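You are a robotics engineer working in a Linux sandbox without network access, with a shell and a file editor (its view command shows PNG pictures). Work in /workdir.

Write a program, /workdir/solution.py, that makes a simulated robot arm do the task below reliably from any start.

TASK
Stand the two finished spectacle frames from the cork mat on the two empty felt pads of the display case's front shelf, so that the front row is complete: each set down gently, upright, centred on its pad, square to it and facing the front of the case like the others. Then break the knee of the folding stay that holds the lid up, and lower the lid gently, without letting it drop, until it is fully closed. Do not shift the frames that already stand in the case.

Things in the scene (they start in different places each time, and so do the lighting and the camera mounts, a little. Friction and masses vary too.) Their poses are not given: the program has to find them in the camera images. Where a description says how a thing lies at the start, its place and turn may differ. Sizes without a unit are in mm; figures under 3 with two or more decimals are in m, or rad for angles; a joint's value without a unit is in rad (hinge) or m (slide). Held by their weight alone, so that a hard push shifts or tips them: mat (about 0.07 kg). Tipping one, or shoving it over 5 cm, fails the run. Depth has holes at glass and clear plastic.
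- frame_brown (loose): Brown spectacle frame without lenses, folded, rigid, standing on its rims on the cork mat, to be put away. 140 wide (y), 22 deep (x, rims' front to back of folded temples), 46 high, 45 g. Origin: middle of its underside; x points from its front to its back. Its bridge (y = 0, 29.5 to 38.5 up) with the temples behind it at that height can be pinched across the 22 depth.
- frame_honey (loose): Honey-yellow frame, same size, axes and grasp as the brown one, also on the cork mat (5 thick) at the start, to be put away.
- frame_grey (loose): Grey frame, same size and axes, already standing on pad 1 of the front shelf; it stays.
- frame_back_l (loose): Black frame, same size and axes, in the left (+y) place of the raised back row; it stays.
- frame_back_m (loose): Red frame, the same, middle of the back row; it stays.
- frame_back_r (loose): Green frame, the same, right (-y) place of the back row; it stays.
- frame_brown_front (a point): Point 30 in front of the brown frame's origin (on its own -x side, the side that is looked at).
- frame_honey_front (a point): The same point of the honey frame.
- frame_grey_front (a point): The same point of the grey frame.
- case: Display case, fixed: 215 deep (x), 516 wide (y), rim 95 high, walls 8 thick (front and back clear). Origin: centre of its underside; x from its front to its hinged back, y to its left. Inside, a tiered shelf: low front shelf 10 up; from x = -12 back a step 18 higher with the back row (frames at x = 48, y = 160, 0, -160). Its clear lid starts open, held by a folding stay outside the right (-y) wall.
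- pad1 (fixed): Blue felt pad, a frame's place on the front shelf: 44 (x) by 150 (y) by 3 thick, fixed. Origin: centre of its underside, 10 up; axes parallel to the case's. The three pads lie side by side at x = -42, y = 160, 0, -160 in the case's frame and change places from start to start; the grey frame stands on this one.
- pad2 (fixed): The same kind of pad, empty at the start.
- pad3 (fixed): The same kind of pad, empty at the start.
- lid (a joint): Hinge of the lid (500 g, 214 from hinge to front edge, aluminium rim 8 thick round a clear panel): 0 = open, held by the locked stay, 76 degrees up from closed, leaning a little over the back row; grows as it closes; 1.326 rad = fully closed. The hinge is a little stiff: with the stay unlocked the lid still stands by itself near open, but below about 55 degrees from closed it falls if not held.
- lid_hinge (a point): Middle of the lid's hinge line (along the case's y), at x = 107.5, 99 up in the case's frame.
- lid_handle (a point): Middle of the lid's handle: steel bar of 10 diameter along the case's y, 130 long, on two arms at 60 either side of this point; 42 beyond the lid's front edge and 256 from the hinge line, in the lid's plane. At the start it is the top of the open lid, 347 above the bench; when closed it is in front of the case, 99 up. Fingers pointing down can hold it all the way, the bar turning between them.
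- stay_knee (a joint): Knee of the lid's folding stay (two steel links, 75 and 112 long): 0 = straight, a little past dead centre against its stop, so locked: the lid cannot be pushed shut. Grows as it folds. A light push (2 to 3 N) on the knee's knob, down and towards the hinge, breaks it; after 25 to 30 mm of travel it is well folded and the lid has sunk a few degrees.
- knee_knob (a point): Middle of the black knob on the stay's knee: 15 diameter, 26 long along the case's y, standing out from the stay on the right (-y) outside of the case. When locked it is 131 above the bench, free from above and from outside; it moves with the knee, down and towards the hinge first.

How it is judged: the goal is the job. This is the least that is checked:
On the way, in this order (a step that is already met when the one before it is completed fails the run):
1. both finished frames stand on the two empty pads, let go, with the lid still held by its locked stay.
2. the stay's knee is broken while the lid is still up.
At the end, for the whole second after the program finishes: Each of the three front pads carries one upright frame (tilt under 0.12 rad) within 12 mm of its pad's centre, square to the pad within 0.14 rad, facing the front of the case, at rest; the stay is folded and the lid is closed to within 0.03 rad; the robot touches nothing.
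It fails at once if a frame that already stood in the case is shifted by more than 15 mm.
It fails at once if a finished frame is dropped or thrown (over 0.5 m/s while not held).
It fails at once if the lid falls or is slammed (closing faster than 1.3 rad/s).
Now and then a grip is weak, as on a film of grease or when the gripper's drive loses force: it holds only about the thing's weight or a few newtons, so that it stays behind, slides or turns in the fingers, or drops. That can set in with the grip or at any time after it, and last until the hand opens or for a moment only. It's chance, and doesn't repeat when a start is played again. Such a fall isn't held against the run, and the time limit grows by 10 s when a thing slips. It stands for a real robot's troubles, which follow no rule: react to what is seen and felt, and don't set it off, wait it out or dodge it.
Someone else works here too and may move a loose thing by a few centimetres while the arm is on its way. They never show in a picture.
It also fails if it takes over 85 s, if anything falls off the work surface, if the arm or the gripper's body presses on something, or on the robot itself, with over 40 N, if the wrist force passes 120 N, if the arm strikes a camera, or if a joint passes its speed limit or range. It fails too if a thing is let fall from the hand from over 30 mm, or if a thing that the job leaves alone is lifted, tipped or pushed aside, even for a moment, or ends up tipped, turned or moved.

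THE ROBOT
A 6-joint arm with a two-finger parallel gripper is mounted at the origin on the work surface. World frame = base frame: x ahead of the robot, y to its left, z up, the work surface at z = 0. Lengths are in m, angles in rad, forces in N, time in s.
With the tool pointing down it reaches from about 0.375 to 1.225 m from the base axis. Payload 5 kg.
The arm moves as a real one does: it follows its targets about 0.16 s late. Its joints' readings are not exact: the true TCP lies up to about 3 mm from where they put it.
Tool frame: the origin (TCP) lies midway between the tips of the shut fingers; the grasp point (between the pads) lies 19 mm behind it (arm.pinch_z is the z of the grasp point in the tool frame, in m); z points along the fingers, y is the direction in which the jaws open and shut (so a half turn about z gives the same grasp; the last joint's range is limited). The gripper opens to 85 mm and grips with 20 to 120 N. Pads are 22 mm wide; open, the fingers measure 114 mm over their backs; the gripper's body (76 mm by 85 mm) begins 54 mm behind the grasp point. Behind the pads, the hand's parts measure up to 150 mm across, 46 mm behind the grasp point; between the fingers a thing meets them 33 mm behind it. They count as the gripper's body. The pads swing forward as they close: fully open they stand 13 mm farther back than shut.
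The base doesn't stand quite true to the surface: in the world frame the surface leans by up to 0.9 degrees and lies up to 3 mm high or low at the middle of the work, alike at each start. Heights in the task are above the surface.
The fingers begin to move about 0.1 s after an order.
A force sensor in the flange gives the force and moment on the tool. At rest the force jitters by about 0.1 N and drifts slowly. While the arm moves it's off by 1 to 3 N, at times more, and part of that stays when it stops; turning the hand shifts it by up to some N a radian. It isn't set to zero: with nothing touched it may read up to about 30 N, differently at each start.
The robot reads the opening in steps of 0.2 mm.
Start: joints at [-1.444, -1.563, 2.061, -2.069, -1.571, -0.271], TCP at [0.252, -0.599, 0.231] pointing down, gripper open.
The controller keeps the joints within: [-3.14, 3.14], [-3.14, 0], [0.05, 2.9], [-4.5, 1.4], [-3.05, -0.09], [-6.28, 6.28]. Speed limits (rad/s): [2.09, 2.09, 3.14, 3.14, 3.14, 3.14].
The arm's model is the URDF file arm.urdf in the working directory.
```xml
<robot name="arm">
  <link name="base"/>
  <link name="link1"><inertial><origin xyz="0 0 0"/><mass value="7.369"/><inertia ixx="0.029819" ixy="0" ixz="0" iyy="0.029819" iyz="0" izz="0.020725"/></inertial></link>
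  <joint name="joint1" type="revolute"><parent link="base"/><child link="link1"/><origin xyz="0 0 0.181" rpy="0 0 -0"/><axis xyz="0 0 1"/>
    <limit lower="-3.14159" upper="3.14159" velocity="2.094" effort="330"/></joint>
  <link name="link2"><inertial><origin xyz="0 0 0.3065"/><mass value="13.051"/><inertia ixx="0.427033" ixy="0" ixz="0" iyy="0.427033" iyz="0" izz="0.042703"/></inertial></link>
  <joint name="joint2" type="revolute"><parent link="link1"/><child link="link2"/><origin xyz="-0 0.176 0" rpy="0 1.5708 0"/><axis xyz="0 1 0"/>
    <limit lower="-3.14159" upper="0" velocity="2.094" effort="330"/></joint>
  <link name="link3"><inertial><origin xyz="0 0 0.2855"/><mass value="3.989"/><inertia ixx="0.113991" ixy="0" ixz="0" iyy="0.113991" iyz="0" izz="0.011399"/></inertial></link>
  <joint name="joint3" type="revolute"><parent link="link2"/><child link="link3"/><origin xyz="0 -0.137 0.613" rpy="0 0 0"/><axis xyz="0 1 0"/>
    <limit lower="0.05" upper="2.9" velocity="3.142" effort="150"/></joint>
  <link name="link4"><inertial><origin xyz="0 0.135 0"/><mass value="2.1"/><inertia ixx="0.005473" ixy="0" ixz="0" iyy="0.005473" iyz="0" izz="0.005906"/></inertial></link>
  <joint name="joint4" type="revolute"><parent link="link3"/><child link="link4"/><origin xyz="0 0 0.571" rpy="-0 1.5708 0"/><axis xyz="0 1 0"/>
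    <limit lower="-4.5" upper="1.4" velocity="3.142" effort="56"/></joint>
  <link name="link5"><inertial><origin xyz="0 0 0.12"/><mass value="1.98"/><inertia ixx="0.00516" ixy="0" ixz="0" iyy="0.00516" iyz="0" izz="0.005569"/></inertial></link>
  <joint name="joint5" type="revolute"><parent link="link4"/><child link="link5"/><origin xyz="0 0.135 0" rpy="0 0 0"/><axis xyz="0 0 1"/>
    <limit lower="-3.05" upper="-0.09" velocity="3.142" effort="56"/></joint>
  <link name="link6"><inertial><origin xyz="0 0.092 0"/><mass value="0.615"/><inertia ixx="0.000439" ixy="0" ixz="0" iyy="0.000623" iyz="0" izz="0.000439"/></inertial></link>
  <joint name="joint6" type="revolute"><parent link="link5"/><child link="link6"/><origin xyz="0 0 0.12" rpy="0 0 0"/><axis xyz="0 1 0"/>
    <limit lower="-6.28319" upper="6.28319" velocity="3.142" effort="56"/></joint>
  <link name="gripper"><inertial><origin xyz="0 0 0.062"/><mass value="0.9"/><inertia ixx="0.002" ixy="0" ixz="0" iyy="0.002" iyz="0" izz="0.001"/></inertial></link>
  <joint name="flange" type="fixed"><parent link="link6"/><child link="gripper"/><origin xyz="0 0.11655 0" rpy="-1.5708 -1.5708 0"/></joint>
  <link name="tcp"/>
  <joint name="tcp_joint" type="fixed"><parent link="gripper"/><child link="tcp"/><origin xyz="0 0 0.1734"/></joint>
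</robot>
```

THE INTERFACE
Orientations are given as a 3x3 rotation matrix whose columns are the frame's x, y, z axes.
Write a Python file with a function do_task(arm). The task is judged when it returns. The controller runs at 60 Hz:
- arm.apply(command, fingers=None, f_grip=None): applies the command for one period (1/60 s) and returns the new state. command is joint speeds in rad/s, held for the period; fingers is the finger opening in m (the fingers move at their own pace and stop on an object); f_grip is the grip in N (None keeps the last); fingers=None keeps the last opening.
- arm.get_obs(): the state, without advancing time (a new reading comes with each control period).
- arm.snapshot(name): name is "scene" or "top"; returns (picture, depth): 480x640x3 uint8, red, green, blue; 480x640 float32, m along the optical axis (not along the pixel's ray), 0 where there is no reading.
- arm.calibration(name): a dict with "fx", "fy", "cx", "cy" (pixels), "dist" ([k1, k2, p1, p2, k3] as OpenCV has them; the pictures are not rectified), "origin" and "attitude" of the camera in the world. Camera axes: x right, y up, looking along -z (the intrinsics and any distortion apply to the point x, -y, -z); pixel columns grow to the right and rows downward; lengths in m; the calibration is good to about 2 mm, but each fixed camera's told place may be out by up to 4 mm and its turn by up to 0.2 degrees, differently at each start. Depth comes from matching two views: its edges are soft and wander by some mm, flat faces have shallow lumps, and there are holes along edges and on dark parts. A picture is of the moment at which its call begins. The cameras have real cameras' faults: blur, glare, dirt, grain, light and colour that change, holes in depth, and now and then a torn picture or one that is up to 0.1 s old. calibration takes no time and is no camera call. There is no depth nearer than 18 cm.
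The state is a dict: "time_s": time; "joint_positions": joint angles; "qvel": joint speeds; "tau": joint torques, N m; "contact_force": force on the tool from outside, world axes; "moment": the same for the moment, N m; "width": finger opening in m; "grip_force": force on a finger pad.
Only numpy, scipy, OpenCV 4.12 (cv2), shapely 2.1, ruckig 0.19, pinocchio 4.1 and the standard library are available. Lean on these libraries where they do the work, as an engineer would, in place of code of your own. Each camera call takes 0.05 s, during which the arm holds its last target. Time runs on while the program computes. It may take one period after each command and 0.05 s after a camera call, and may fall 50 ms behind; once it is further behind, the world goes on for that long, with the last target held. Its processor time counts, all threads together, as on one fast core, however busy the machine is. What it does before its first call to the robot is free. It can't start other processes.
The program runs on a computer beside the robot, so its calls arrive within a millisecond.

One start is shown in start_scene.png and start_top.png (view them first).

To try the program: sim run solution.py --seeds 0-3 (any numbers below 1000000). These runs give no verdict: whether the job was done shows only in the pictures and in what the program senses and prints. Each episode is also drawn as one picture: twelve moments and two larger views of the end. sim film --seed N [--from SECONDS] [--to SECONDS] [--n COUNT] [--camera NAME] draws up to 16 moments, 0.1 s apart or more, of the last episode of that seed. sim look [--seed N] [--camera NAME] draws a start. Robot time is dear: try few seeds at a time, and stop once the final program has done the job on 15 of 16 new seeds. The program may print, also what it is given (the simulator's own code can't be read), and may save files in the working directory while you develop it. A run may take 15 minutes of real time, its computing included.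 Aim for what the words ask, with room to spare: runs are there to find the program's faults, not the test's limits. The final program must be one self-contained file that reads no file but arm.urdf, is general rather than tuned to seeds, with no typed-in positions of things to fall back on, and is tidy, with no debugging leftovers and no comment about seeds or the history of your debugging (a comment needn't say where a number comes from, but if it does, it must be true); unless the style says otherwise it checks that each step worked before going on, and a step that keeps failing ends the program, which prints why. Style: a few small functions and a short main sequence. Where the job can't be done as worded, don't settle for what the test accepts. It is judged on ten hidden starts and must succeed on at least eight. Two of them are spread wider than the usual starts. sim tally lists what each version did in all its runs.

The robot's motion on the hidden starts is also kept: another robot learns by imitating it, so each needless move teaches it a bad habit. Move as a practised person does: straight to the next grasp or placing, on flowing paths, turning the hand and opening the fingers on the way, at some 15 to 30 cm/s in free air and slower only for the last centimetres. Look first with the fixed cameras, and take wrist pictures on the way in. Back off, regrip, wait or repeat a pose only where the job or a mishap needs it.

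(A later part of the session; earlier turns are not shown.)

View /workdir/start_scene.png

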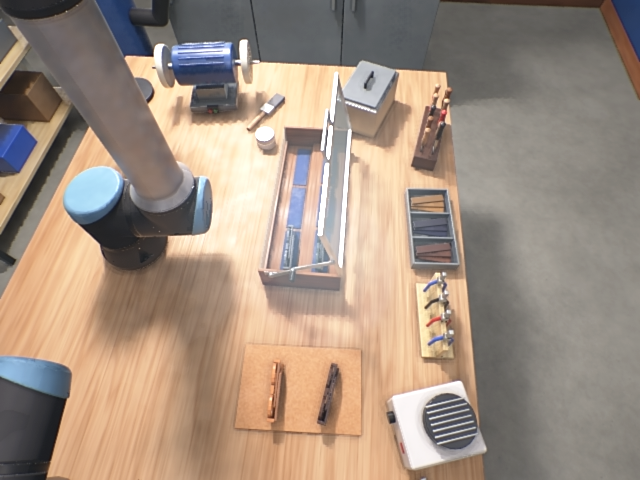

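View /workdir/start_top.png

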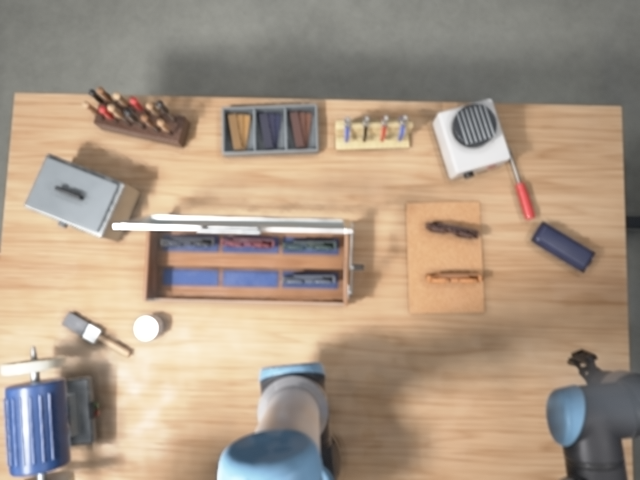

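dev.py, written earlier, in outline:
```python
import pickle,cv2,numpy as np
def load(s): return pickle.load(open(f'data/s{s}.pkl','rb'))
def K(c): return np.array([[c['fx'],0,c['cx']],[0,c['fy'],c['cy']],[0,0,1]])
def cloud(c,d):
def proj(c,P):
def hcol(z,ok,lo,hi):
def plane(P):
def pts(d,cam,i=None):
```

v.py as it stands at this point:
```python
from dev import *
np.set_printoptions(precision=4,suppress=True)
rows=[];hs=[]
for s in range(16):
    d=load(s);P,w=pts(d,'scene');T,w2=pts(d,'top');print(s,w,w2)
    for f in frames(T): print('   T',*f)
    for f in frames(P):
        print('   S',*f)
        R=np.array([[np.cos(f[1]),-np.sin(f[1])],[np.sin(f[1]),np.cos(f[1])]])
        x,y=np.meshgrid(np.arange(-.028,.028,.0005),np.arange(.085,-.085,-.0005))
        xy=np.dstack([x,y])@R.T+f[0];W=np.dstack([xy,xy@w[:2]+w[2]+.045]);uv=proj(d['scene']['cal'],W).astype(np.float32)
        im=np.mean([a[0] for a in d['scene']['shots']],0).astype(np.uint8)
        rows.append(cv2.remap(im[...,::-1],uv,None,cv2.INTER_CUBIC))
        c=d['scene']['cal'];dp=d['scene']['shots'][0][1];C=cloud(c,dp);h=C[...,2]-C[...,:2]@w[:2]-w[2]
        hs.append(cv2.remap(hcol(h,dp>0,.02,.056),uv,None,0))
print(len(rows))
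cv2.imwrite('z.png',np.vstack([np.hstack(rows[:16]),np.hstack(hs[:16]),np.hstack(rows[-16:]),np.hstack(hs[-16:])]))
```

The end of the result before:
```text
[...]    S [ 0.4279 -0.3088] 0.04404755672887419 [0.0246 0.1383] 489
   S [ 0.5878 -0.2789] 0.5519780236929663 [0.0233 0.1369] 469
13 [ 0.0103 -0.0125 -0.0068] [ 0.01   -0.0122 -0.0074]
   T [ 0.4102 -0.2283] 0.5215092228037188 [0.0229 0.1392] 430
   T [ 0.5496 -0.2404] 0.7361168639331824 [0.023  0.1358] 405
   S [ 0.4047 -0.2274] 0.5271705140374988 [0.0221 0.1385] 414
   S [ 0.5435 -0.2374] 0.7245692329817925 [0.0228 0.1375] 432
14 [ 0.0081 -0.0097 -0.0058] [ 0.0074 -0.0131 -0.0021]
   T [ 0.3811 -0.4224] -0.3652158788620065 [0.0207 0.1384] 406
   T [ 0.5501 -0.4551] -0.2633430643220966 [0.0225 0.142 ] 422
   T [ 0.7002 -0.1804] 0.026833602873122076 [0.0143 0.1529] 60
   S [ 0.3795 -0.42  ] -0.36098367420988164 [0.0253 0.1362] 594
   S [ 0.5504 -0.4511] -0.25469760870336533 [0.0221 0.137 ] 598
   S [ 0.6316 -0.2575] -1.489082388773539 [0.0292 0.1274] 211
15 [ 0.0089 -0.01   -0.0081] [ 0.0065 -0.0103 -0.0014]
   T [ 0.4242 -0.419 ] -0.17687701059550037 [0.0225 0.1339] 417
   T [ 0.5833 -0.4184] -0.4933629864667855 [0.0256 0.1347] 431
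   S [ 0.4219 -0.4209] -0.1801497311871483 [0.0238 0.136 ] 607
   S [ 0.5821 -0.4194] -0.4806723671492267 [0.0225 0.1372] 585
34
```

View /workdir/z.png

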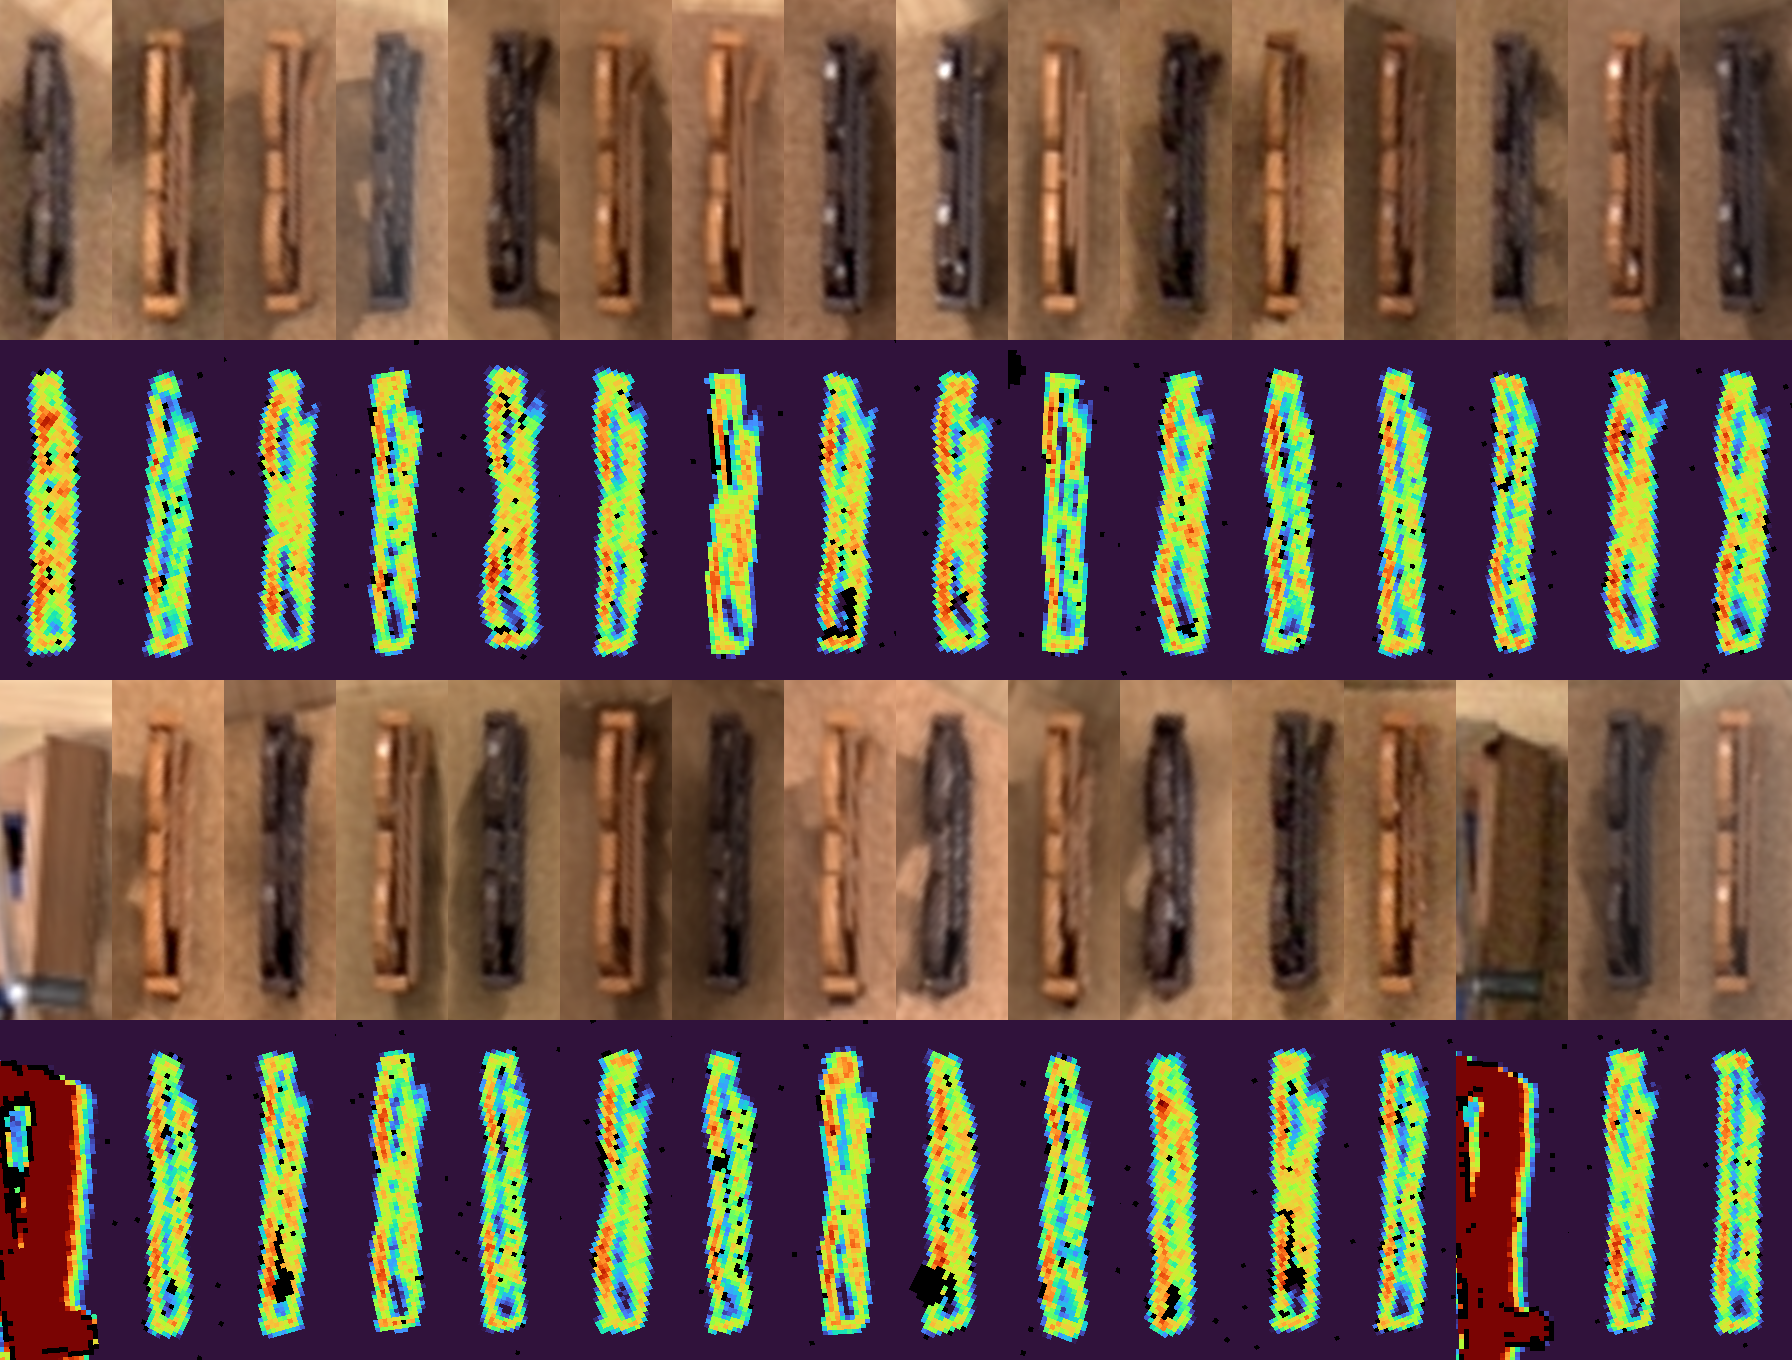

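```bash
cd /workdir; cat > v.py <<'E'
from dev import *
from scipy.optimize import least_squares
np.set_printoptions(precision=4,suppress=True)
def loc(P,p):
    c,s=np.cos(p[2]),np.sin(p[2]);d=P[:,:2]-p[:2]
    return np.c_[c*d[:,0]+s*d[:,1],-s*d[:,0]+c*d[:,1],P[:,2]]
acc={'scene':[],'top':[]}
for s in range(16):
    d=load(s)
    for cam in acc:
        P,w=pts(d,cam);P=P[(P[:,0]>.3)&(P[:,0]<.9)&(P[:,1]>-.4)&(P[:,1]<.65)]
        q=P[(abs(P[:,2]-.303)<.012)&(P[:,0]>.42)]
        for _ in range(3):
            m=q[:,:2].mean(0);e=np.linalg.eigh(np.cov(q[:,:2].T))[1][:,0];e*=np.sign(e[0]);r=(q[:,:2]-m)@e;q=q[abs(r)<max(.012,2*r.std())]
        p=np.r_[m-.0557*e,np.arctan2(e[1],e[0])];L=loc(q,p);lo,hi=np.percentile(L[:,1],[.5,99.5])
        L=loc(P,p);L[:,1]-=(lo+hi)/2
        wl=L[(abs(L[:,0]+.03)<.06)&(abs(L[:,2]-.09)<.008)&(abs(L[:,1]-.254)<.02)];wr=L[(abs(L[:,0]-.04)<.03)&(abs(L[:,2]-.093)<.008)&(abs(L[:,1]+.254)<.02)]
        kb=L[(abs(L[:,0])<.05)&(abs(L[:,2]-.135)<.012)&(L[:,1]<-.275)&(L[:,1]>-.31)]
        print(s,cam,p+np.r_[-e[1],e[0],0]*(lo+hi)/2,round(hi-lo,4),np.array([np.median(wl[:,1]),np.median(wr[:,1])]),kb.mean(0),len(kb))
        acc[cam].append(L)
ims=[]
def plot(L,a,b,ra,rb,sc=3000):
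    H=np.histogram2d(L[:,b],L[:,a],[int((rb[1]-rb[0])*1000),int((ra[1]-ra[0])*1000)],[rb,ra])[0][::-1]
    im=cv2.resize(cv2.applyColorMap(np.clip(np.log1p(H)*60,0,255).astype(np.uint8),cv2.COLORMAP_INFERNO),None,fx=2,fy=2,interpolation=0)
    for v in np.arange(-.4,.4,.05):
        cv2.line(im,(round((v-ra[0])*2000),0),(round((v-ra[0])*2000),2000),(70,70,70));cv2.line(im,(0,round((rb[1]-v)*2000)),(2000,round((rb[1]-v)*2000)),(70,70,70))
    return im
for cam in acc:
    L=np.vstack(acc[cam]);np.save(f'acc_{cam}.npy',L)
    ims.append(np.hstack([plot(L[(L[:,1]<-.261)&(L[:,1]>-.31)],0,2,(-.15,.15),(-.0,.375)),plot(L[abs(L[:,1])<.23],0,2,(-.15,.15),(0,.375)),plot(L[(L[:,2]>.08)&(L[:,2]<.24)],0,1,(-.15,.15),(-.35,.025))]))
cv2.imwrite('z.png',np.vstack(ims))
E
python v.py
```

View /workdir/z.png

```text
0 scene [ 0.5876  0.1688 -0.0185] 0.5039 [ 0.2557 -0.2515] [-0.0105 -0.2836  0.1342] 20
0 top [ 0.5931  0.1772 -0.0183] 0.5095 [ 0.2506 -0.2571] [-0.0121 -0.2833  0.1332] 33
1 scene [ 0.5986  0.0992 -0.0368] 0.5059 [ 0.2534 -0.2531] [-0.0131 -0.2838  0.1328] 34
1 top [ 0.5945  0.1097 -0.0346] 0.5028 [ 0.2509 -0.2548] [-0.012  -0.2823  0.1321] 16
2 scene [ 0.4992  0.1965 -0.0536] 0.5057 [ 0.2525 -0.2533] [-0.0132 -0.2837  0.1339] 25
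2 top [ 0.5046  0.2    -0.0524] 0.5094 [ 0.2498 -0.2585] [-0.0135 -0.2837  0.1326] 22
3 scene [ 0.5552  0.15   -0.0502] 0.5142 [ 0.2479 -0.2579] [-0.0132 -0.2863  0.1344] 41
3 top [ 0.5571  0.1471 -0.0508] 0.5093 [ 0.249  -0.2569] [-0.0134 -0.2843  0.1312] 26
4 scene [0.5321 0.1239 0.0072] 0.5071 [ 0.2539 -0.2537] [-0.0133 -0.2836  0.1344] 29
4 top [0.5333 0.129  0.0004] 0.5111 [ 0.2464 -0.2589] [-0.0124 -0.2857  0.1334] 30
5 scene [ 0.5648  0.1065 -0.0323] 0.5137 [ 0.2519 -0.2565] [-0.0138 -0.2849  0.1335] 35
5 top [ 0.5653  0.1101 -0.0379] 0.5059 [ 0.2489 -0.2567] [-0.0118 -0.2844  0.1341] 30
6 scene [ 0.5312  0.1216 -0.0172] 0.5122 [ 0.2505 -0.2576] [-0.0129 -0.2853  0.1347] 37
6 top [ 0.5293  0.1228 -0.0163] 0.5103 [ 0.2452 -0.2603] [-0.0146 -0.2858  0.1329] 36
7 scene [ 0.5452  0.1061 -0.072 ] 0.5084 [ 0.2518 -0.2548] [-0.014  -0.2838  0.1338] 33
7 top [ 0.5438  0.1091 -0.0682] 0.5095 [ 0.2501 -0.2556] [-0.0119 -0.2823  0.1318] 23
8 scene [0.553  0.0469 0.03  ] 0.5069 [ 0.2513 -0.2544] [-0.0123 -0.2846  0.135 ] 39
8 top [0.5497 0.0529 0.0298] 0.5109 [ 0.2477 -0.2563] [-0.0135 -0.2845  0.1323] 27
9 scene [0.5664 0.1512 0.0442] 0.5047 [ 0.2548 -0.2517] [-0.0103 -0.2825  0.1332] 30
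9 top [0.5738 0.1573 0.0463] 0.5045 [ 0.2456 -0.2577] [-0.0144 -0.2856  0.1334] 25
10 scene [ 0.5127  0.1698 -0.0568] 0.5067 [ 0.2513 -0.2545] [-0.0117 -0.2832  0.1335] 26
10 top [ 0.5116  0.1707 -0.0585] 0.5063 [ 0.251  -0.2559] [-0.014  -0.2844  0.1324] 24
11 scene [ 0.5015  0.0947 -0.0741] 0.5036 [ 0.2509 -0.2532] [-0.0127 -0.2826  0.1343] 33
11 top [ 0.5011  0.1019 -0.0738] 0.5088 [ 0.2492 -0.2568] [-0.0142 -0.2838  0.133 ] 27
12 scene [0.492  0.2171 0.0631] 0.5137 [ 0.2501 -0.2584] [-0.0127 -0.2853  0.1344] 31
12 top [0.4919 0.2235 0.0593] 0.5092 [ 0.2482 -0.2578] [-0.0109 -0.2848  0.1326] 25
13 scene [0.4819 0.182  0.0331] 0.5017 [ 0.2545 -0.2522] [-0.013  -0.2824  0.1338] 28
13 top [0.4856 0.192  0.0335] 0.5093 [ 0.2499 -0.2606] [-0.0119 -0.2858  0.1343] 30
14 scene [ 0.5744 -0.0053  0.0187] 0.5098 [ 0.2524 -0.2553] [-0.0128 -0.2838  0.1353] 44
14 top [ 0.5736 -0.0012  0.0179] 0.5042 [ 0.2477 -0.2548] [-0.0128 -0.2854  0.1324] 28
15 scene [ 0.5901  0.1037 -0.0711] 0.5107 [ 0.2531 -0.2547] [-0.0132 -0.2843  0.1344] 39
15 top [ 0.5882  0.1104 -0.0691] 0.5071 [ 0.2483 -0.2553] [-0.0113 -0.2853  0.1332] 25
```

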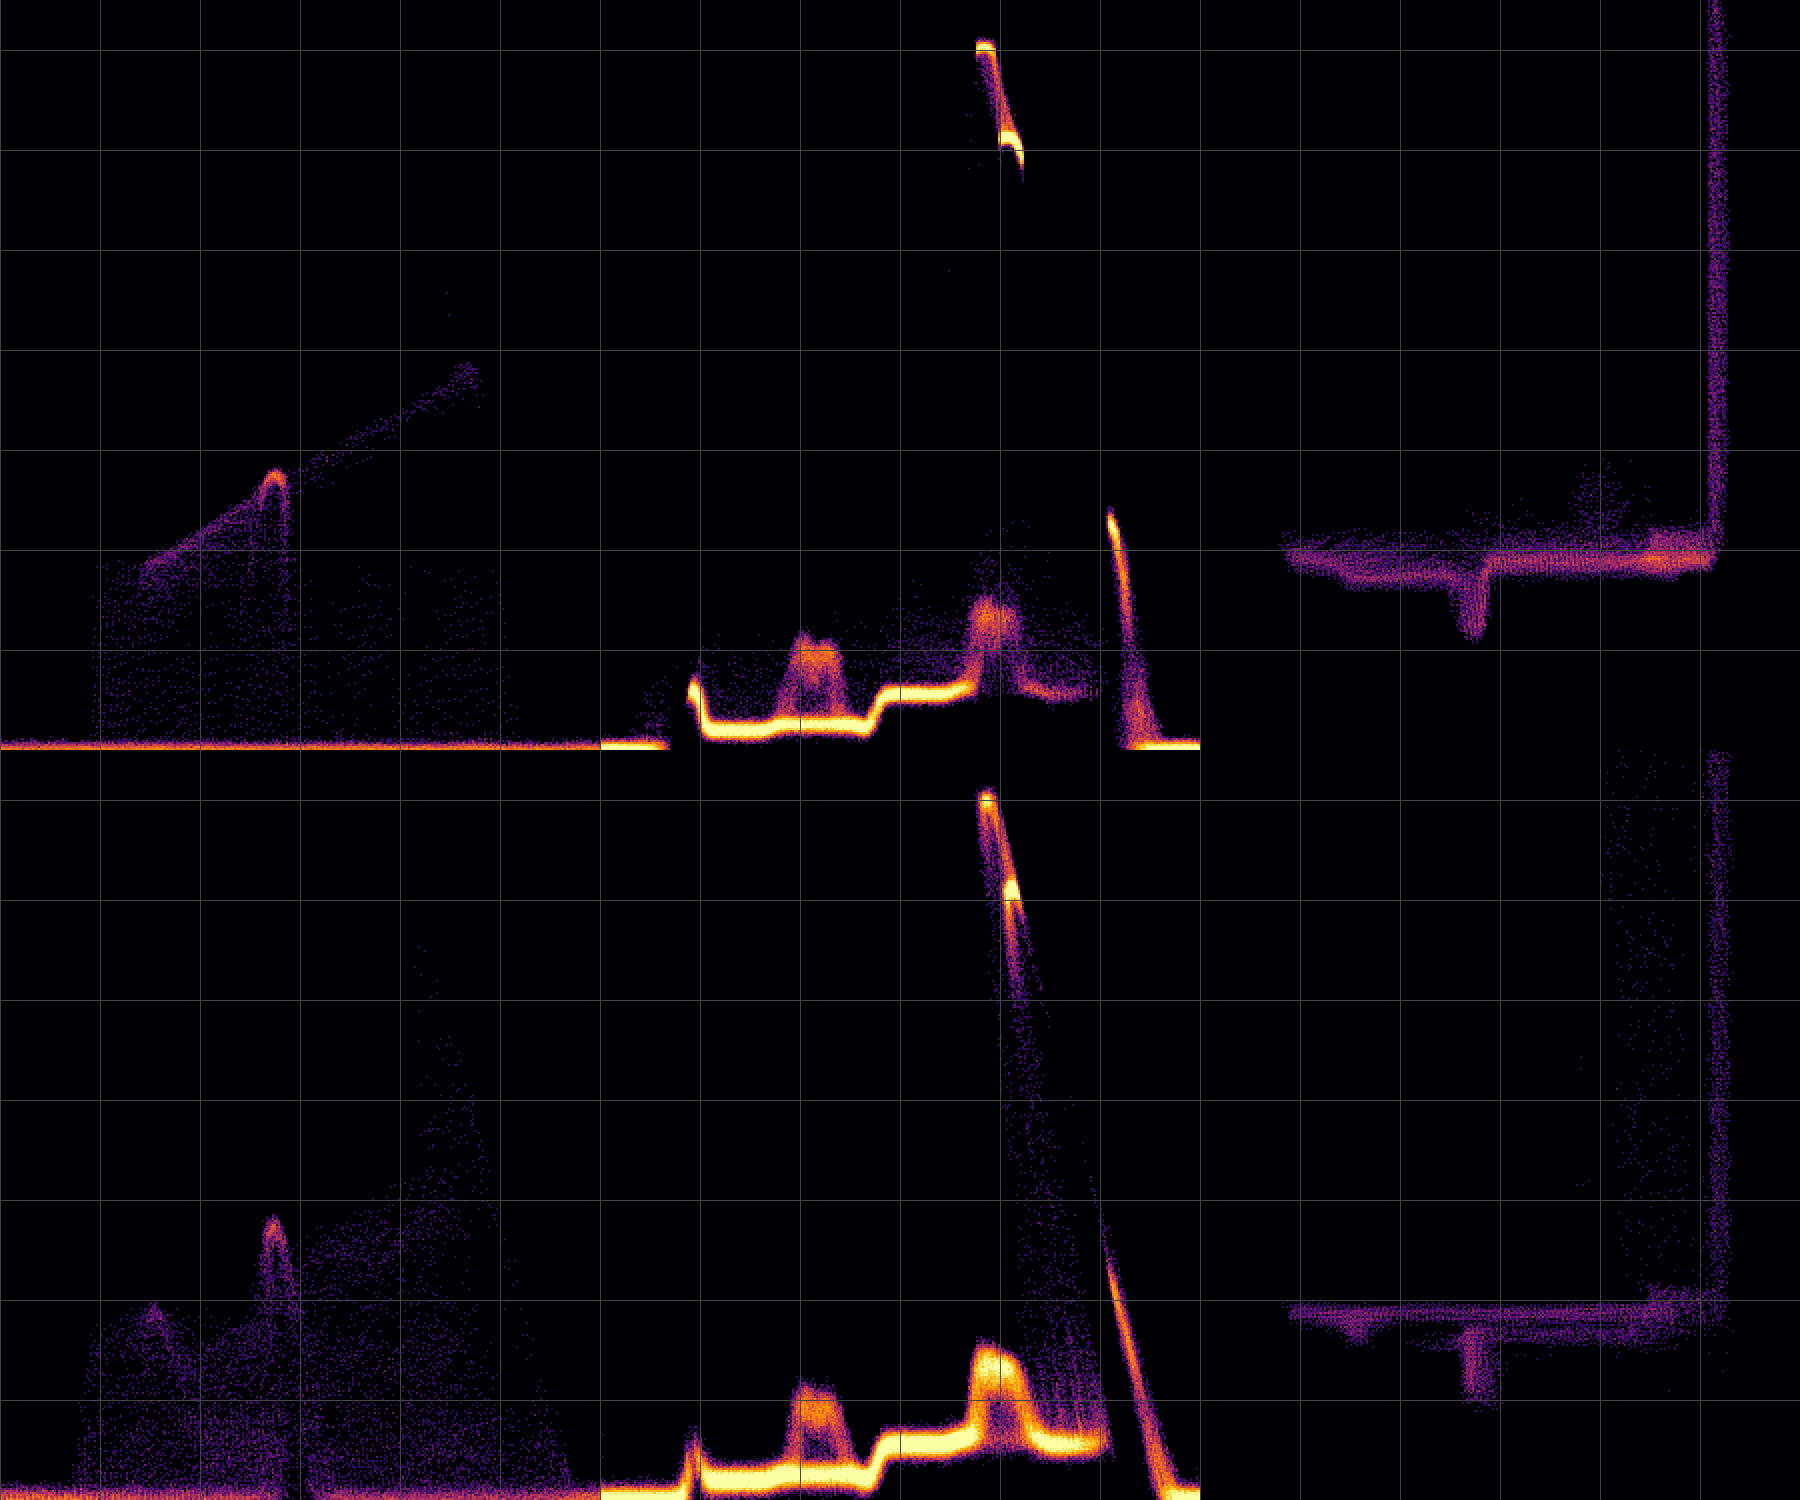

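```bash
cd /workdir; cat > solution.py <<'E'
"""Stand two spectacle frames in the display case, unlock the lid's stay and close the lid.

The case is found in both depth cameras; after that everything is expressed in the case's frame
(x to its hinge, y to its left, z above the bench). Lengths are in m, angles in rad.
"""
from collections import deque

import cv2
import numpy as np
import pinocchio as pin
from scipy.optimize import minimize
from scipy.spatial.transform import Rotation

cv2.setNumThreads(1)
MODEL = pin.buildModelFromUrdf("arm.urdf")
DATA = MODEL.createData()
TCP = MODEL.getFrameId("tcp")
DT = 1 / 60

# The case and the frames.
PAD_X, PAD_YS, PAD_TOP, MAT_TOP = -0.042, (0.16, 0.0, -0.16), 0.013, 0.005
WALL_Y, WALL_TOP = 0.254, 0.095
HINGE, LID_EDGE, HANDLE, LID_OPEN = np.array([0.1075, 0, 0.099]), 0.214, 0.256, np.radians(76)
STAY_PIVOT, STAY_LINK, KNOB_RADIUS = np.array([-0.073, -0.284, 0.088]), 0.075, 0.0075
STAY_LOCKED = np.arcsin((0.131 - STAY_PIVOT[2]) / STAY_LINK)
FRAME_DEPTH, FRAME_WIDTH, BRIDGE_TOP = 0.022, 0.140, 0.0385

# The hand.
FAST, CLOSE_IN, CREEP, TURN = 0.30, 0.10, 0.02, 1.2
GRIP = 25
TIP_UP = 0.024          # fingertips above a held frame's underside
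CARRY = 0.175           # fingertip height at which a held frame clears the stay
TRIES = 4


class Failed(Exception):
    """A step kept failing; the message says why."""


def rot_z(angle):
    return Rotation.from_euler("z", angle).as_matrix()


# ---------------------------------------------------------------- seeing

class Camera:
    """A fixed depth camera, rectified, with its pose in the frame that is being worked in."""

    def __init__(self, arm, name):
        cal = arm.calibration(name)
        self.arm, self.name = arm, name
        self.K = np.array([[cal["fx"], 0, cal["cx"]], [0, cal["fy"], cal["cy"]], [0, 0, 1]])
        self.rectify = cv2.initUndistortRectifyMap(
            self.K, np.asarray(cal["dist"], float), None, self.K, (640, 480), cv2.CV_32FC1)
        self.pose = pin.SE3(np.asarray(cal["attitude"]) * [1, -1, -1], np.asarray(cal["origin"]))
        self.refer_to(pin.SE3.Identity())

    def refer_to(self, frame):
        """From now on give points in `frame`."""
        self.pose = frame.inverse() * self.pose
        self.origin = self.pose.translation.astype(np.float32)
        m = (self.pose.rotation @ np.linalg.inv(self.K)).astype(np.float32)[:, :, None, None]
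        v, u = np.ogrid[:480, :640]
        self.rays = m[:, 0] * np.float32(u) + m[:, 1] * np.float32(v) + m[:, 2]

    def shoot(self):
        self.depth = cv2.remap(self.arm.snapshot(self.name)[1], *self.rectify, cv2.INTER_NEAREST)
        self.depth[self.depth == 0] = np.nan

    def heights(self):
        return self.origin[2] + self.rays[2] * self.depth

    def points(self, low, high):
        """The last picture's points between two heights."""
        z = self.heights()
        keep = (z > low) & (z < high)
        return (self.rays[:, keep] * self.depth[keep]).T + self.origin

    def height_map(self, corner, shape, cell, z):
        """The height seen through each cell of a level grid at height z (rows: y, columns: x)."""
        grid = np.column_stack([[cell, 0, 0], [0, cell, 0], np.r_[corner, z] - self.origin])
        return cv2.warpPerspective(self.heights(), self.K @ self.pose.rotation.T @ grid, shape,
                                   flags=cv2.INTER_NEAREST | cv2.WARP_INVERSE_MAP, borderValue=np.nan)


def find_bench(camera):
    """A frame whose xy plane is the work surface."""
    p = camera.points(-0.03, 0.03)[::5].astype(float)
    p = p[(p[:, 0] > 0.2) & (p[:, 0] < 0.9) & (abs(p[:, 1]) < 0.7)]
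    a, near = np.c_[p[:, :2], np.ones(len(p))], np.ones(len(p), bool)
    for band in (0.012, 0.008, 0.005, 0.004, 0.004):
        plane = np.linalg.lstsq(a[near], p[near, 2], rcond=None)[0]
        near = abs(a @ plane - p[:, 2]) < band
    return pin.SE3(pin.exp3(np.array([plane[1], -plane[0], 0])), np.array([0, 0, plane[2]]))


def find_case(camera):
    """The case's frame on the bench, from the open lid's top edge and the side walls, or None."""
    edge_x, _, edge_z = on_lid(LID_OPEN, LID_EDGE)
    edge = camera.points(edge_z - 0.016, edge_z + 0.008)[:, :2]
    edge = edge[edge[:, 0] > 0.3]
    bins = np.arange(-0.5, 1.5, 0.005)
    yaws = np.arange(-0.7, 0.7, 0.01)
    votes = np.array([np.convolve(np.histogram(edge @ [np.cos(a), np.sin(a)], bins)[0], [1, 1, 1], "same")
                      for a in yaws])
    i, j = np.unravel_index(votes.argmax(), votes.shape)
    if votes[i, j] < 150:
        return None
    edge = edge[abs(edge @ rot_z(yaws[i])[:2, 0] - bins[j] - 0.0025) < 0.012]
    dx, dy = cv2.fitLine(edge, cv2.DIST_HUBER, 0.005, 1e-4, 1e-4)[:2, 0]
    turn = rot_z(np.arctan(-dx / dy))
    edge = edge @ turn[:2, :2]
    centre = np.array([edge[:, 0].mean() - edge_x, np.percentile(edge[:, 1], [2, 98]).mean(), 0])
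    rim = camera.points(WALL_TOP - 0.008, WALL_TOP + 0.006) @ turn - centre
    rim = rim[abs(rim[:, 0]) < 0.07, 1]
    walls = [rim[abs(rim - y) < 0.025] for y in (WALL_Y, -WALL_Y)]
    if min(map(len, walls)) < 20:
        return None
    centre[1] += np.mean([np.median(wall) for wall in walls])
    return pin.SE3(turn, turn @ centre)


def locate_case(cameras):
    """Refer each camera to the case as it sees it; return the case's mean pose in the world."""
    poses = []
    for camera in cameras:
        for _ in range(TRIES):
            camera.shoot()
            bench = find_bench(camera)
            camera.refer_to(bench)
            case = find_case(camera)
            if case is not None:
                break
            camera.refer_to(bench.inverse())
        else:
            raise Failed(f"the {camera.name} camera does not see the open case")
        camera.refer_to(case)
        poses.append(bench * case)
    return pin.SE3.Interpolate(*poses, 0.5)


def on_lid(angle, radius):
    return HINGE + radius * np.array([-np.cos(angle), 0, np.sin(angle)])


def lid_angle(cameras):
    """How far the lid is up from closed, going by its front edge; None if that is not seen."""
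    p = np.vstack([camera.points(0.09, 0.33) for camera in cameras]) - HINGE
    p = p[(abs(p[:, 1]) < 0.24) & (abs(np.hypot(p[:, 0], p[:, 2]) - LID_EDGE + 0.003) < 0.008)]
    angles = np.arctan2(p[:, 2], -p[:, 0])
    strips = np.floor(p[:, 1] / 0.01)
    tried = np.arange(-0.02, 1.4, 0.02)
    cover = [len(np.unique(strips[abs(angles - a) < 0.015])) for a in tried]
    if max(cover) < 18:
        return None
    return np.median(angles[abs(angles - tried[np.argmax(cover)]) < 0.045])


def occupancy(cameras, corner, shape, cell, floor):
    """A map at a standing frame's bridge height: +1 something there, -1 free, 0 hidden."""
    top = floor + BRIDGE_TOP
    seen = np.array([camera.height_map(corner, shape, cell, top) for camera in cameras])
    known = seen < top + 0.02
    filled = np.where(known, np.clip((seen - top + 0.017) / 0.008, -1, 1), 0)
    return (filled.sum(0) / np.maximum(known.sum(0), 1)).astype(np.float32)


def frame_template(x, y):
    """Weights that reward a frame's filled outline and a free margin round it."""
    inside = (abs(x) < FRAME_DEPTH / 2) & (abs(y) < FRAME_WIDTH / 2)
    margin = (abs(x) < FRAME_DEPTH / 2 + 0.012) & (abs(y) < FRAME_WIDTH / 2 + 0.012) & ~inside
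    return np.float32(0.5 * inside / inside.sum() - 0.5 * margin / margin.sum())


def find_frames(cameras, centre, reach, floor, yaws, count=1):
    """The best-fitting standing frames within `reach` of `centre`, as ((x, y, yaw), fit up to 1)."""
    cell = 0.003
    half = np.ceil((np.broadcast_to(reach, 2) + 0.085) / cell).astype(int)
    corner = np.asarray(centre) - half * cell
    grid = occupancy(cameras, corner, tuple(2 * half + 1), cell, floor)
    v, u = np.mgrid[-28:29, -28:29] * cell
    scores = np.array([cv2.filter2D(grid, -1, frame_template(u * np.cos(a) + v * np.sin(a), v * np.cos(a) - u * np.sin(a)))
                       [28:-28, 28:-28] for a in yaws])
    y, x = np.mgrid[-0.083:0.084:0.002, -0.024:0.025:0.002]
    weights = frame_template(x + 1e-6, y + 1e-6)
    grid = cv2.GaussianBlur(grid, None, 0.6)

    def misfit(pose):
        c, s = np.cos(pose[2]), np.sin(pose[2])
        at = np.dstack([c * x - s * y, s * x + c * y]) + pose[:2] - corner
        return -np.vdot(cv2.remap(grid, np.float32(at / cell), None, cv2.INTER_LINEAR), weights)

    found = []
    for _ in range(count):
        k, row, col = np.unravel_index(scores.argmax(), scores.shape)
        scores[:, max(row - 15, 0):row + 16, max(col - 15, 0):col + 16] = -1
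        start = np.r_[corner + (np.array([col, row]) + 28) * cell, yaws[k]]
        simplex = start + np.vstack([np.zeros(3), np.diag([0.003, 0.004, 0.04])])
        best = minimize(misfit, start, method="Nelder-Mead", options=dict(initial_simplex=simplex, maxfev=45))
        found.append((best.x, -best.fun))
    return found
E
cat > t1.py <<'E'
from dev import load
from solution import *
import time
np.set_printoptions(precision=4,suppress=True,linewidth=200)
class A:
    def __init__(s,d,i): s.d=d;s.i=i
    def calibration(s,n): return s.d[n]['cal']
    def snapshot(s,n): return s.d[n]['shots'][s.i]
for s in range(16):
  for i in (0,2):
    a=A(load(s),i);t=time.time();C=[Camera(a,n) for n in('scene','top')];T=locate_case(C);t1=time.time()
    F=find_frames(C,(-.05,-.55),(.3,.22),MAT_TOP,np.arange(-1.55,1.57,.1),3);t2=time.time()
    R=[find_frames(C,(PAD_X,y),.02,PAD_TOP,np.arange(-.3,.31,.1))[0] for y in PAD_YS];t3=time.time()
    l=lid_angle(C);t4=time.time()
    print(s,T.translation,pin.rpy.matrixToRpy(T.rotation),'lid',round(np.degrees(l),2),np.diff([t,t1,t2,t3,t4]))
    F=sorted(F[:2],key=lambda f:f[0][0])+F[2:]
    print('    ',*[np.r_[f] for f in F],'|',np.array([r[1] for r in R]),max(R,key=lambda r:r[1])[0])
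    if i==0: print('       diff',*[find_frames(C[:1],f[0][:2],.01,MAT_TOP,[f[0][2]])[0][0]-find_frames(C[1:],f[0][:2],.01,MAT_TOP,[f[0][2]])[0][0] for f in F[:2]])
q=np.array([-1.444, -1.563, 2.061, -2.069, -1.571, -0.271]);pin.framesForwardKinematics(MODEL,DATA,q);print(DATA.oMf[TCP])
E
python t1.py
```

```text
0 [ 0.5926  0.1705 -0.0022] [-0.0094 -0.0083 -0.0181] lid 75.83 [0.0755 0.0955 0.0291 0.0046]
     [-0.0967 -0.3917  0.7689  0.7287] [ 0.0474 -0.3813 -0.2539  0.7249] [-0.0252 -0.7595 -0.0658  0.4348] | [0.005  0.6938 0.0035] [-0.0444  0.0014  0.0382]
       diff [-0.0014  0.005  -0.0114] [-0.     -0.001  -0.0082]
0 [ 0.5924  0.171  -0.0022] [-0.0091 -0.0078 -0.0166] lid 75.88 [0.0585 0.0817 0.0273 0.0041]
     [-0.097  -0.3923  0.7666  0.7174] [ 0.0474 -0.3825 -0.2689  0.7247] [ 0.0471 -0.3839 -0.2771  0.7209] | [0.0082 0.689  0.0081] [-0.0444  0.0008  0.0261]
1 [ 0.5989  0.1023 -0.0033] [-0.0091 -0.0086 -0.036 ] lid 75.85 [0.056  0.0788 0.0258 0.0042]
     [-0.2167 -0.4772 -0.2968  0.728 ] [-0.0682 -0.4962 -0.0324  0.7118] [-0.216  -0.4766 -0.2679  0.7114] | [-0.0012  0.7091  0.0018] [-0.0431 -0.0019  0.0293]
       diff [-0.0005  0.0003  0.0162] [0.0001 0.0005 0.0623]
1 [ 0.5989  0.1023 -0.0033] [-0.0091 -0.009  -0.0345] lid 75.82 [0.043  0.08   0.0257 0.0041]
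     [-0.218  -0.4768 -0.2949  0.7429] [-0.0692 -0.4947 -0.0117  0.7262] [-0.0695 -0.4949 -0.0106  0.7253] | [0.0063 0.7005 0.006 ] [-0.0424 -0.0008  0.0446]
2 [ 0.5049  0.1952 -0.003 ] [-0.0096 -0.0104 -0.0536] lid 75.95 [0.0563 0.0839 0.0297 0.0046]
     [-0.067  -0.5151 -0.7721  0.712 ] [ 0.0637 -0.533  -0.3437  0.7211] [ 0.0634 -0.5323 -0.3393  0.7184] | [0.0022 0.0123 0.7093] [-0.0429 -0.158  -0.0166]
       diff [ 0.0024  0.0025 -0.0101] [ 0.0023  0.0021 -0.0267]
2 [ 0.5048  0.196  -0.0029] [-0.0095 -0.0102 -0.0524] lid 75.86 [0.0477 0.078  0.0255 0.004 ]
     [-0.0673 -0.5155 -0.7813  0.7313] [ 0.0627 -0.5349 -0.345   0.7245] [ 0.0622 -0.535  -0.3427  0.7227] | [0.0069 0.     0.7126] [-0.0426 -0.1589 -0.0142]
3 [ 0.5583  0.1423 -0.006 ] [-0.0131 -0.0086 -0.0492] lid 75.95 [0.0387 0.0809 0.0277 0.004 ]
     [-0.164  -0.4991  0.1904  0.7165] [-0.0243 -0.4976 -0.2845  0.7354] [-0.0234 -0.496  -0.288   0.7298] | [0.7179 0.0519 0.0044] [-0.046   0.157  -0.0183]
       diff [ 0.0012  0.0023 -0.0146] [ 0.0016  0.0037 -0.0238]
3 [ 0.5584  0.1418 -0.0059] [-0.0131 -0.0089 -0.0501] lid 75.9 [0.0442 0.081  0.0267 0.0042]
     [-0.1635 -0.4986  0.1852  0.7127] [-0.0242 -0.4979 -0.2855  0.7328] [-0.1638 -0.4989  0.1945  0.7101] | [0.7347 0.     0.0053] [-0.0466  0.1591 -0.0118]
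4 [ 0.5346  0.122  -0.0031] [-0.0118 -0.0063  0.0025] lid 75.88 [0.0441 0.08   0.0275 0.0046]
     [-0.1472 -0.4121 -0.4401  0.716 ] [-0.0032 -0.468   0.2234  0.7064] [ 0.0137 -0.725  -0.1886  0.4432] | [ 0.7122  0.     -0.0024] [-0.0412  0.157   0.044 ]
       diff [0.0017 0.003  0.0248] [ 0.0023  0.0002 -0.0325]
4 [ 0.5346  0.1214 -0.0031] [-0.0115 -0.0068  0.004 ] lid 75.84 [0.0483 0.081  0.0269 0.0039]
     [-0.1485 -0.4116 -0.44    0.7137] [-0.0048 -0.4672  0.2216  0.7021] [-0.0053 -0.4674  0.238   0.6963] | [0.7071 0.0188 0.0003] [-0.0419  0.1582  0.0378]
5 [ 0.5671  0.1039 -0.0037] [-0.0119 -0.0081 -0.0351] lid 75.89 [0.0522 0.0871 0.0282 0.0057]
     [-0.1739 -0.4443 -0.1098  0.7362] [-0.006  -0.4459  0.3834  0.702 ] [-0.1734 -0.4453 -0.1086  0.7309] | [-0.0018  0.7156  0.0153] [-0.0441  0.0019  0.0012]
       diff [ 0.0001 -0.0007  0.0191] [-0.0001  0.0013  0.0544]
5 [ 0.5672  0.1034 -0.0037] [-0.0118 -0.008  -0.0351] lid 75.91 [0.0512 0.0872 0.0289 0.0044]
     [-0.1746 -0.4434 -0.087   0.7474] [-0.0063 -0.4459  0.3867  0.7037] [-0.173  -0.4465 -0.0035  0.6256] | [-0.0017  0.6989  0.015 ] [-0.0439  0.0019  0.017 ]
Traceback (most recent call last):
  File "/workdir/t1.py", line 11, in <module>
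    a=A(load(s),i);t=time.time();C=[Camera(a,n) for n in('scene','top')];T=locate_case(C);t1=time.time()
                                                                           ~~~~~~~~~~~^^^
  File "/workdir/solution.py", line 136, in locate_case
    raise Failed(f"the {camera.name} camera does not see the open case")
solution.Failed: the scene camera does not see the open case
```

```bash
cd /workdir; cat > t2.py <<'E'
exec(open('t1.py').read().split('for s in')[0])
import dev
ims=[]
for i in range(3):
    a=A(load(6),i);c=Camera(a,'scene');c.shoot();c.refer_to(find_bench(c));print(find_case(c) is None,len(c.points(.29,.315)))
    ims.append(dev.hcol(np.nan_to_num(c.heights()),np.isfinite(c.depth),0,.35))
cv2.imwrite('z.png',np.hstack(ims))
E
python t2.py
```

View /workdir/z.png

```text
True 2574
True 2651
True 2340
```

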